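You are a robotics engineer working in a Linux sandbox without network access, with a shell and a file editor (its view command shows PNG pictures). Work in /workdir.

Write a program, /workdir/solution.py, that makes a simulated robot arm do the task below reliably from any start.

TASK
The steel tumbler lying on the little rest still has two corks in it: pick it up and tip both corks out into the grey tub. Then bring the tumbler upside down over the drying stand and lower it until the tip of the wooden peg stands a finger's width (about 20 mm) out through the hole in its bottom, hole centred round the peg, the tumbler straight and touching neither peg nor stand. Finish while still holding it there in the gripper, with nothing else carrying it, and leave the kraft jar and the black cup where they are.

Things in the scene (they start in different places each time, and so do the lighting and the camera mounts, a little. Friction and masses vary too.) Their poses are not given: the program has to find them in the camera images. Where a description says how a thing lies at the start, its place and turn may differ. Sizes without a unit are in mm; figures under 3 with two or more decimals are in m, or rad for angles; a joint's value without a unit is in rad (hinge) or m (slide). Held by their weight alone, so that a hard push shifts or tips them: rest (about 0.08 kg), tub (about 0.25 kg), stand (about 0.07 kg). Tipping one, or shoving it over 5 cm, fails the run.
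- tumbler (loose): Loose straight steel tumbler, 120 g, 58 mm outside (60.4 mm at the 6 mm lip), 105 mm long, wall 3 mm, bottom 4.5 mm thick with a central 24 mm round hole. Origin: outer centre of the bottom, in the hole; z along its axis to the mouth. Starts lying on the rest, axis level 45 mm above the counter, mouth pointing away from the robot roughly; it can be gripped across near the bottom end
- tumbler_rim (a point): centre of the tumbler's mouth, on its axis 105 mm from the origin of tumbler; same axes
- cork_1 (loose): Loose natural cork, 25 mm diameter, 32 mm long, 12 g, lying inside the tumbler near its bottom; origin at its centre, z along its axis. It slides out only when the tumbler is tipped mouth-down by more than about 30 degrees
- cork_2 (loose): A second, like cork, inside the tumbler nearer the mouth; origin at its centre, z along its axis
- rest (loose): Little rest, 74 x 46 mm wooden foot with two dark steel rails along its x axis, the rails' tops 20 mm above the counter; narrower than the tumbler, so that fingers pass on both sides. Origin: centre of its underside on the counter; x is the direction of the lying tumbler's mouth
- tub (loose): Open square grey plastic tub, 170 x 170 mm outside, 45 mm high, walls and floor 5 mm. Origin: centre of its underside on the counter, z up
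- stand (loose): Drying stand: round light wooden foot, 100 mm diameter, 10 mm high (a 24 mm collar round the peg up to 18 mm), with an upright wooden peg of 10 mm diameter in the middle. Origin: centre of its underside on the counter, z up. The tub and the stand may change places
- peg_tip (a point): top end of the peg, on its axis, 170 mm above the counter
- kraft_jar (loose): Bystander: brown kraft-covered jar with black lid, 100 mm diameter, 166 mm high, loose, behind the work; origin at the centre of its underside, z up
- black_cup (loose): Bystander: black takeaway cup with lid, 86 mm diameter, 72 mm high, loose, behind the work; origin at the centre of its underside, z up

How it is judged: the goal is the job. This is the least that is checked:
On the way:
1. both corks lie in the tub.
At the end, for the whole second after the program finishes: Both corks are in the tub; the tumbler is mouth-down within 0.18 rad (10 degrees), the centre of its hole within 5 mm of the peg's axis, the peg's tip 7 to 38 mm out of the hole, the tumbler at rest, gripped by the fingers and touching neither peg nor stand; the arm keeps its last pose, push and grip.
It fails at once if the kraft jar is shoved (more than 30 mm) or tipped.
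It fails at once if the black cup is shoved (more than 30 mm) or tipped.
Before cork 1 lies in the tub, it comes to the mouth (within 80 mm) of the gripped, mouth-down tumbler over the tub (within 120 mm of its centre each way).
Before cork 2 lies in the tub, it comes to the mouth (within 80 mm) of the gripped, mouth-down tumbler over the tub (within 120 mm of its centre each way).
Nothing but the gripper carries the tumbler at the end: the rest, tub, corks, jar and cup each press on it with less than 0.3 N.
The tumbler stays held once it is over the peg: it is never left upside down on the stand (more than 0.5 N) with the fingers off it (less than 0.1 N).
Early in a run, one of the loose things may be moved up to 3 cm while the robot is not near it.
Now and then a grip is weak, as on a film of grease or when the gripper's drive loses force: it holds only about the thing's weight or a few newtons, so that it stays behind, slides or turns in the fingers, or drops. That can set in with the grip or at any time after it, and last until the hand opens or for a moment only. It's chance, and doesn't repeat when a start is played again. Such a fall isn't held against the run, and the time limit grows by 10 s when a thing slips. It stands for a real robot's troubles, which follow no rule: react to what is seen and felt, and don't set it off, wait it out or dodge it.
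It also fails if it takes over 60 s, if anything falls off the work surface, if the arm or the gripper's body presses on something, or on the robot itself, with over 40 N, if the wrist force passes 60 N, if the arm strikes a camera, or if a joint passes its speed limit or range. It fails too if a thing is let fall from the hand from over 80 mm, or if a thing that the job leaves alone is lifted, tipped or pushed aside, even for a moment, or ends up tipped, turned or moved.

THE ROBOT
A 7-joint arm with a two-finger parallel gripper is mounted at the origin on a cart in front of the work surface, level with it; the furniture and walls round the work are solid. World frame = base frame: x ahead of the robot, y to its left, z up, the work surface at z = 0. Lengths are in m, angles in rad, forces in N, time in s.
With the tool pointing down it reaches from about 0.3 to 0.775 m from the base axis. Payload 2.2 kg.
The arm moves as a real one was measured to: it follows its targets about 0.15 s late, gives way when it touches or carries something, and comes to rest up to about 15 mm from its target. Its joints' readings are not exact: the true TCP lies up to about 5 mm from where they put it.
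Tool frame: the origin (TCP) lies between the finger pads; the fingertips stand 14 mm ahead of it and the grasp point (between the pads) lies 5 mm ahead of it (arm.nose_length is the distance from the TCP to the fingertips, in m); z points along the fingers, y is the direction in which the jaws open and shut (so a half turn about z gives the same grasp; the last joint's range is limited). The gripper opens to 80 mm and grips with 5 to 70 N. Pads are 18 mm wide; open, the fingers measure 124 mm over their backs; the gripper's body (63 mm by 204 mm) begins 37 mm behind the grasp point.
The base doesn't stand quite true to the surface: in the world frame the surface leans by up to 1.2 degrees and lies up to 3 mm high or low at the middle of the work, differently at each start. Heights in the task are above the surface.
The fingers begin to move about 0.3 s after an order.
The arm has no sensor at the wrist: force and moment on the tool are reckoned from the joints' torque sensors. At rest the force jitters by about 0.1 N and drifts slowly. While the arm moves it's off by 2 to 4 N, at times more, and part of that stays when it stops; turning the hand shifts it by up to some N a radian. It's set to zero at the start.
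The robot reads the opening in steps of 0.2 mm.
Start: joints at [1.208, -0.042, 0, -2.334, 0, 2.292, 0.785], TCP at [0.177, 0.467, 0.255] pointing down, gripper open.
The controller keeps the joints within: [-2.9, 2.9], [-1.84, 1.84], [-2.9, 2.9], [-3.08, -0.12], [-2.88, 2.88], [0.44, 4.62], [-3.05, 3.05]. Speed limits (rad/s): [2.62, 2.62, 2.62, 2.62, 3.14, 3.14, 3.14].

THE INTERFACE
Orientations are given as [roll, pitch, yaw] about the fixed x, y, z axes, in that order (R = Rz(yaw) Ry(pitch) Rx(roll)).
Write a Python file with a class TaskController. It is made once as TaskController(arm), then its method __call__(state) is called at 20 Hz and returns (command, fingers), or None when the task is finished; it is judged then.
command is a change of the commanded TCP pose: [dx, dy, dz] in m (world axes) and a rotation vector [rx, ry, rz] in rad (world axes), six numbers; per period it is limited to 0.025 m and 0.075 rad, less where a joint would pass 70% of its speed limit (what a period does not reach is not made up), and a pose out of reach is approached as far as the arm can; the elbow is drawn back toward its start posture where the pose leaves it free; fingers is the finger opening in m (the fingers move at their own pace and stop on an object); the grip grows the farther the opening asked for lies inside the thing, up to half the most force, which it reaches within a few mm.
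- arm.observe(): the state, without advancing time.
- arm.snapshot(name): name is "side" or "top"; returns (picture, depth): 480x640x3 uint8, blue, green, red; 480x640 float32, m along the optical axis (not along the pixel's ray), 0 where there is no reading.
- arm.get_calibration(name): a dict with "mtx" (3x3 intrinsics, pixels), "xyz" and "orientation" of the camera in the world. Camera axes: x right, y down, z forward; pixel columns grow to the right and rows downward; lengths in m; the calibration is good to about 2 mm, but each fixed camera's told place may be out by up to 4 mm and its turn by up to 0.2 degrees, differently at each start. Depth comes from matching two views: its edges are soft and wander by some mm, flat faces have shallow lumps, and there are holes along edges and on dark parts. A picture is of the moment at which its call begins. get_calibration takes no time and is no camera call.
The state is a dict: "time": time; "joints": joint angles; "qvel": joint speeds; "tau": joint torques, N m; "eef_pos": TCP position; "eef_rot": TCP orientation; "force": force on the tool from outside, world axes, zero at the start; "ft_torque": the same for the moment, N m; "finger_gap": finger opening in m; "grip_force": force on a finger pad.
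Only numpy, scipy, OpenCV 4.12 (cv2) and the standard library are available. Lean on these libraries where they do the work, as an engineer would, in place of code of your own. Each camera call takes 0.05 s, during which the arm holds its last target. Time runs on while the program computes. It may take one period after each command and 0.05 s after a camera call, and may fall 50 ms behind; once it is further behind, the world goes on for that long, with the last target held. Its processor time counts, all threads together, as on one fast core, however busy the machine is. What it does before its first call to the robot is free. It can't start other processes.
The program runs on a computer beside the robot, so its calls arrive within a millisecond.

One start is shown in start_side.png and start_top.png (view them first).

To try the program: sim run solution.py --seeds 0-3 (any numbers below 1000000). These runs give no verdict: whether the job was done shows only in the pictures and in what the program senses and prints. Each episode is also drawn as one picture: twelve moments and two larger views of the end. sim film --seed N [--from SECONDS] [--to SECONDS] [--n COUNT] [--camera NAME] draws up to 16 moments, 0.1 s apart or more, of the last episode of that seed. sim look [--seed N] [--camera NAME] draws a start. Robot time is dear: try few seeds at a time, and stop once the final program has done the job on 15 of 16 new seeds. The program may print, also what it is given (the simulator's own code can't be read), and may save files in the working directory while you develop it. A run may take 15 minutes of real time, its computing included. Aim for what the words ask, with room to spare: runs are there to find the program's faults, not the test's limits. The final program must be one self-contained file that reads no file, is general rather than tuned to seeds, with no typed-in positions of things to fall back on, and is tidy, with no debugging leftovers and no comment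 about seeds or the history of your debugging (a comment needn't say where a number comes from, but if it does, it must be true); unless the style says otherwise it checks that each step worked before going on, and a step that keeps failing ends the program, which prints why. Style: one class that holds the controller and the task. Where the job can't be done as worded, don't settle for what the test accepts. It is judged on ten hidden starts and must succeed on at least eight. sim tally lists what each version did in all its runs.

View /workdir/start_side.png

View /workdir/start_top.png

```bash
cd /workdir; ls -la; sim --help; sim run --help; nproc; python3 -V
```

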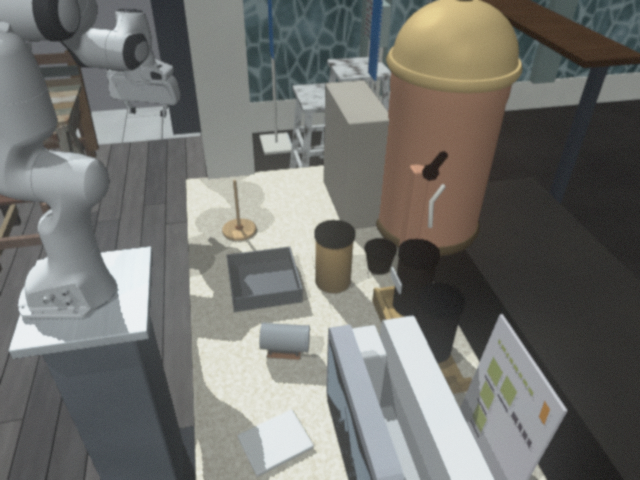

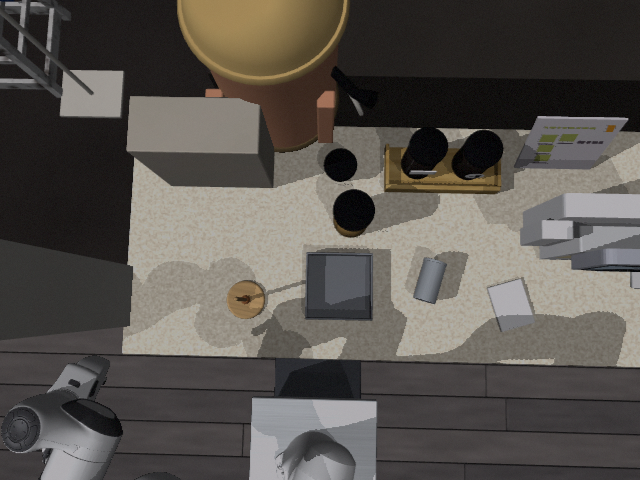

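```text
total 892
drwxr-xr-x  3 agent agent   4096 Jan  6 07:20 .
drwxr-xr-x 23 root  root    4096 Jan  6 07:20 ..
drwxr-xr-x  2 agent agent   4096 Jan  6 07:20 pics
-rw-r--r--  1 agent agent 453073 Jan  1  1970 start_side.png
-rw-r--r--  1 agent agent 446170 Jan  1  1970 start_top.png
usage: sim [-h] {run,look,film,tally} ...

positional arguments:
  {run,look,film,tally}

options:
  -h, --help            show this help message and exit
usage: sim run [-h] [--seeds SEEDS] [--film] program

positional arguments:
  program

options:
  -h, --help     show this help message and exit
  --seeds SEEDS
  --film
4
Python 3.13.15
```

```bash
cd /workdir; sim look --help; sim film --help; sim tally; mkdir -p d; cat > cap.py <<'E'
import numpy as np, pickle, glob
class TaskController:
    def __init__(s, arm):
        s.arm=arm
        d={'state':arm.observe(),'nose':arm.nose_length}
        print([a for a in dir(arm) if not a.startswith('_')])
        for c in ('top','side'):
            d[c]=[arm.snapshot(c) for _ in range(3)]; d[c+'_cal']=arm.get_calibration(c)
            print(d[c+'_cal'])
        print(d['state'], arm.observe()['time'])
        n=len(glob.glob('/workdir/d/cap*.pkl'))
        import os
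        pickle.dump(d,open('/workdir/d/cap%d_%d.pkl'%(n,os.getpid()),'wb'))
    def __call__(s,st): return None
E
sim run cap.py --seeds 0-5; ls d pics
```

```text
usage: sim look [-h] [--seed SEED] [--camera CAMERA]

options:
  -h, --help       show this help message and exit
  --seed SEED
  --camera CAMERA
usage: sim film [-h] [--seed SEED] [--from START] [--to STOP] [--n N]
                [--camera CAMERA]

options:
  -h, --help       show this help message and exit
  --seed SEED
  --from START
  --to STOP
  --n N
  --camera CAMERA
no runs yet
seed 0: ran (1.6 s)
  peaks (forces smoothed over 0.04 s; joint_speed as a share of its limit): {'wrist_N': 0.05, 'joint_speed': 0.0}
  printed:
    ['Unreachable', 'get_calibration', 'nose_length', 'observe', 'snapshot']
    {'mtx': array([[549.72989782,   0.        , 314.64002251],
           [  0.        , 549.72989782, 240.55655043],
           [  0.        ,   0.        ,   1.        ]]), 'xyz': array([ 0.4115071, -0.0093239,  1.4287405]), 'orientation': array([-3.02055207,  0.00899657, -1.56672615])}
    {'mtx': array([[527.91561001,   0.        , 314.45813957],
           [  0.        , 527.91561001, 233.26320072],
           [  0.        ,   0.        ,   1.        ]]), 'xyz': array([ 0.34934152, -1.06633677,  0.8874621 ]), 'orientation': array([-2.19273548,  0.02091625, -0.20769228])}
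    {'time': 0.0, 'joints': array([ 1.20790145e+00, -3.84133156e-02,  1.02833655e-04, -2.33380491e+00,
           -3.88132900e-07,  2.29233684e+00,  7.85402600e-01]), 'qvel': array([-0.0025299 , -0.00042464, -0.0022618 ,  0.00011898,  0.00112141,
            0.00372604,  0.000418  ]), 'tau': array([ -0.13099194, -27.61661943,  -0.15205958,  21.11036431,
             0.46516793,   2.40837283,  -0.03822699]), 'eef_pos': array([0.1774027 , 0.46734766, 0.25331303]), 'eef_rot': array([3.14158840e+00, 3.05475746e-03, 1.20799886e+00]), 'force': array([0., 0., 0.]), 'ft_torque': array([-0.00220638, -0.00142717, -0.00331875]), 'grip_force': 0.0, 'finger_gap': 0.080524} 0.3
seed 1: ran (1.6 s)
  peaks (forces smoothed over 0.04 s; joint_speed as a share of its limit): {'wrist_N': 0.05, 'joint_speed': 0.0}
  printed:
    ['Unreachable', 'get_calibration', 'nose_length', 'observe', 'snapshot']
    {'mtx': array([[549.72989782,   0.        , 314.64002251],
           [  0.        , 549.72989782, 240.55655043],
           [  0.        ,   0.        ,   1.        ]]), 'xyz': array([ 0.43684587, -0.00330584,  1.42510839]), 'orientation': array([-3.06144669, -0.00753551, -1.58998906])}
    {'mtx': array([[527.91561001,   0.        , 314.45813957],
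           [  0.        , 527.91561001, 233.26320072],
           [  0.        ,   0.        ,   1.        ]]), 'xyz': array([ 0.38182957, -1.05018298,  0.92344821]), 'orientation': array([-2.23918484,  0.0247508 , -0.18766127])}
    {'time': 0.0, 'joints': array([ 1.20795217e+00, -3.83868909e-02,  1.00466604e-04, -2.33380056e+00,
           -3.22257998e-08,  2.29234032e+00,  7.85399580e-01]), 'qvel': array([-0.00217623, -0.0004858 ,  0.00275572,  0.00143017,  0.00139239,
            0.00165987,  0.00115472]), 'tau': array([ -0.4511478 , -27.21643249,  -0.46993606,  21.31608637,
             0.49241558,   2.44617509,  -0.03816987]), 'eef_pos': array([0.17738019, 0.46735658, 0.25330199]), 'eef_rot': array([3.14158877e+00, 3.07335277e-03, 1.20805000e+00]), 'force': array([0., 0., 0.]), 'ft_torque': array([ 0.00327497, -0.00749299,  0.00221688]), 'grip_force': 0.0, 'finger_gap': 0.080524} 0.3
seed 2: ran (1.6 s)
  peaks (forces smoothed over 0.04 s; joint_speed as a share of its limit): {'wrist_N': 0.05, 'joint_speed': 0.0}
  printed:
    ['Unreachable', 'get_calibration', 'nose_length', 'observe', 'snapshot']
    {'mtx': array([[549.72989782,   0.        , 314.64002251],
           [  0.        , 549.72989782, 240.55655043],
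           [  0.        ,   0.        ,   1.        ]]), 'xyz': array([ 0.3926811 , -0.03154088,  1.44832699]), 'orientation': array([-3.0217804 ,  0.01966647, -1.59972684])}
    {'mtx': array([[527.91561001,   0.        , 314.45813957],
           [  0.        , 527.91561001, 233.26320072],
           [  0.        ,   0.        ,   1.        ]]), 'xyz': array([ 0.36789591, -1.07005085,  0.89821004]), 'orientation': array([-2.18187676,  0.01408423, -0.19583699])}
    {'time': 0.0, 'joints': array([ 1.20790242e+00, -3.84181998e-02,  1.01317286e-04, -2.33380665e+00,
           -1.71097393e-06,  2.29234156e+00,  7.85400730e-01]), 'qvel': array([ 0.00156124,  0.00149596,  0.00173907, -0.0013696 ,  0.00133137,
            0.00062256,  0.00038787]), 'tau': array([ -0.0550332 , -27.70118631,  -0.09256038,  21.06662435,
             0.46739651,   2.40238451,  -0.05753928]), 'eef_pos': array([0.17740331, 0.46734815, 0.25331513]), 'eef_rot': array([3.14158747e+00, 3.04688940e-03, 1.20800106e+00]), 'force': array([0., 0., 0.]), 'ft_torque': array([ 0.00082479,  0.00430299, -0.00234357]), 'grip_force': 0.0, 'finger_gap': 0.080524} 0.3
seed 3: ran (1.6 s)
  peaks (forces smoothed over 0.04 s; joint_speed as a share of its limit): {'wrist_N': 0.03, 'joint_speed': 0.0}
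  printed:
    ['Unreachable', 'get_calibration', 'nose_length', 'observe', 'snapshot']
    {'mtx': array([[549.72989782,   0.        , 314.64002251],
           [  0.        , 549.72989782, 240.55655043],
           [  0.        ,   0.        ,   1.        ]]), 'xyz': array([ 0.38462867, -0.02028906,  1.43937491]), 'orientation': array([-3.01770994,  0.01099813, -1.58317441])}
    {'mtx': array([[527.91561001,   0.        , 314.45813957],
           [  0.        , 527.91561001, 233.26320072],
           [  0.        ,   0.        ,   1.        ]]), 'xyz': array([ 0.33075143, -1.06603141,  0.89762702]), 'orientation': array([-2.20077147, -0.04133446, -0.18608096])}
    {'time': 0.0, 'joints': array([ 1.20790103e+00, -3.84148389e-02,  9.96983955e-05, -2.33380605e+00,
            1.49232532e-06,  2.29234043e+00,  7.85401141e-01]), 'qvel': array([ 0.00028274,  0.00159864, -0.0007868 , -0.00175235, -0.00028621,
           -0.00155335, -0.00013285]), 'tau': array([  0.44950239, -27.65145877,   0.41685897,  21.06838099,
             0.46085522,   2.41498397,  -0.03502792]), 'eef_pos': array([0.17740433, 0.46734748, 0.25331361]), 'eef_rot': array([3.14158993e+00, 3.05078744e-03, 1.20799552e+00]), 'force': array([0., 0., 0.]), 'ft_torque': array([-0.00217964, -0.00303009, -0.00463353]), 'grip_force': 0.0, 'finger_gap': 0.080524} 0.3
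seed 4: ran (1.6 s)
  peaks (forces smoothed over 0.04 s; joint_speed as a share of its limit): {'wrist_N': 0.05, 'joint_speed': 0.0}
  printed:
    ['Unreachable', 'get_calibration', 'nose_length', 'observe', 'snapshot']
    {'mtx': array([[549.72989782,   0.        , 314.64002251],
           [  0.        , 549.72989782, 240.55655043],
           [  0.        ,   0.        ,   1.        ]]), 'xyz': array([ 4.31753408e-01, -1.34974369e-03,  1.42504139e+00]), 'orientation': array([-3.02973646, -0.00907798, -1.60218128])}
    {'mtx': array([[527.91561001,   0.        , 314.45813957],
           [  0.        , 527.91561001, 233.26320072],
           [  0.        ,   0.        ,   1.        ]]), 'xyz': array([ 0.36654558, -1.04597054,  0.9288408 ]), 'orientation': array([-2.22158346, -0.00708818, -0.19138371])}
    {'time': 0.0, 'joints': array([ 1.20792861e+00, -3.83864411e-02,  1.00899010e-04, -2.33379857e+00,
            3.55431206e-07,  2.29233932e+00,  7.85397437e-01]), 'qvel': array([-0.00076848, -0.00078086, -0.00131135,  0.00031923,  0.00086656,
           -0.00044418, -0.00010613]), 'tau': array([ -0.29764368, -27.23676777,  -0.34096885,  21.30561866,
             0.47098448,   2.46501343,  -0.0620372 ]), 'eef_pos': array([0.17739116, 0.467353  , 0.25330253]), 'eef_rot': array([3.14158905e+00, 3.07281376e-03, 1.20802876e+00]), 'force': array([0., 0., 0.]), 'ft_torque': array([ 0.00860641, -0.00618148,  0.0092423 ]), 'grip_force': 0.0, 'finger_gap': 0.080524} 0.3
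seed 5: ran (1.6 s)
  peaks (forces smoothed over 0.04 s; joint_speed as a share of its limit): {'wrist_N': 0.05, 'joint_speed': 0.0}
  printed:
    ['Unreachable', 'get_calibration', 'nose_length', 'observe', 'snapshot']
    {'mtx': array([[549.72989782,   0.        , 314.64002251],
           [  0.        , 549.72989782, 240.55655043],
           [  0.        ,   0.        ,   1.        ]]), 'xyz': array([ 0.3893744 , -0.03073177,  1.44898555]), 'orientation': array([-3.01358526,  0.01558819, -1.58923483])}
    {'mtx': array([[527.91561001,   0.        , 314.45813957],
           [  0.        , 527.91561001, 233.26320072],
           [  0.        ,   0.        ,   1.        ]]), 'xyz': array([ 0.37894422, -1.07656407,  0.88514126]), 'orientation': array([-2.18230487,  0.02029257, -0.17307012])}
    {'time': 0.0, 'joints': array([ 1.20791057e+00, -3.84221568e-02,  1.00564546e-04, -2.33380943e+00,
            8.41997038e-07,  2.29233656e+00,  7.85396971e-01]), 'qvel': array([-0.00128876, -0.00260274,  0.00061547, -0.00085825,  0.00078049,
           -0.00305633, -0.00130045]), 'tau': array([ -0.17097328, -27.75663658,  -0.20658802,  21.0221835 ,
             0.45663958,   2.3949764 ,  -0.03061438]), 'eef_pos': array([0.17739898, 0.46734784, 0.25331548]), 'eef_rot': array([3.14158942e+00, 3.05071569e-03, 1.20801053e+00]), 'force': array([0., 0., 0.]), 'ft_torque': array([-0.00072734,  0.00194686,  0.00312084]), 'grip_force': 0.0, 'finger_gap': 0.080524} 0.3
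6 run
d:
cap0_872.pkl
cap1_873.pkl
cap2_867.pkl
cap3_870.pkl
cap4_910.pkl
cap5_907.pkl

pics:
```

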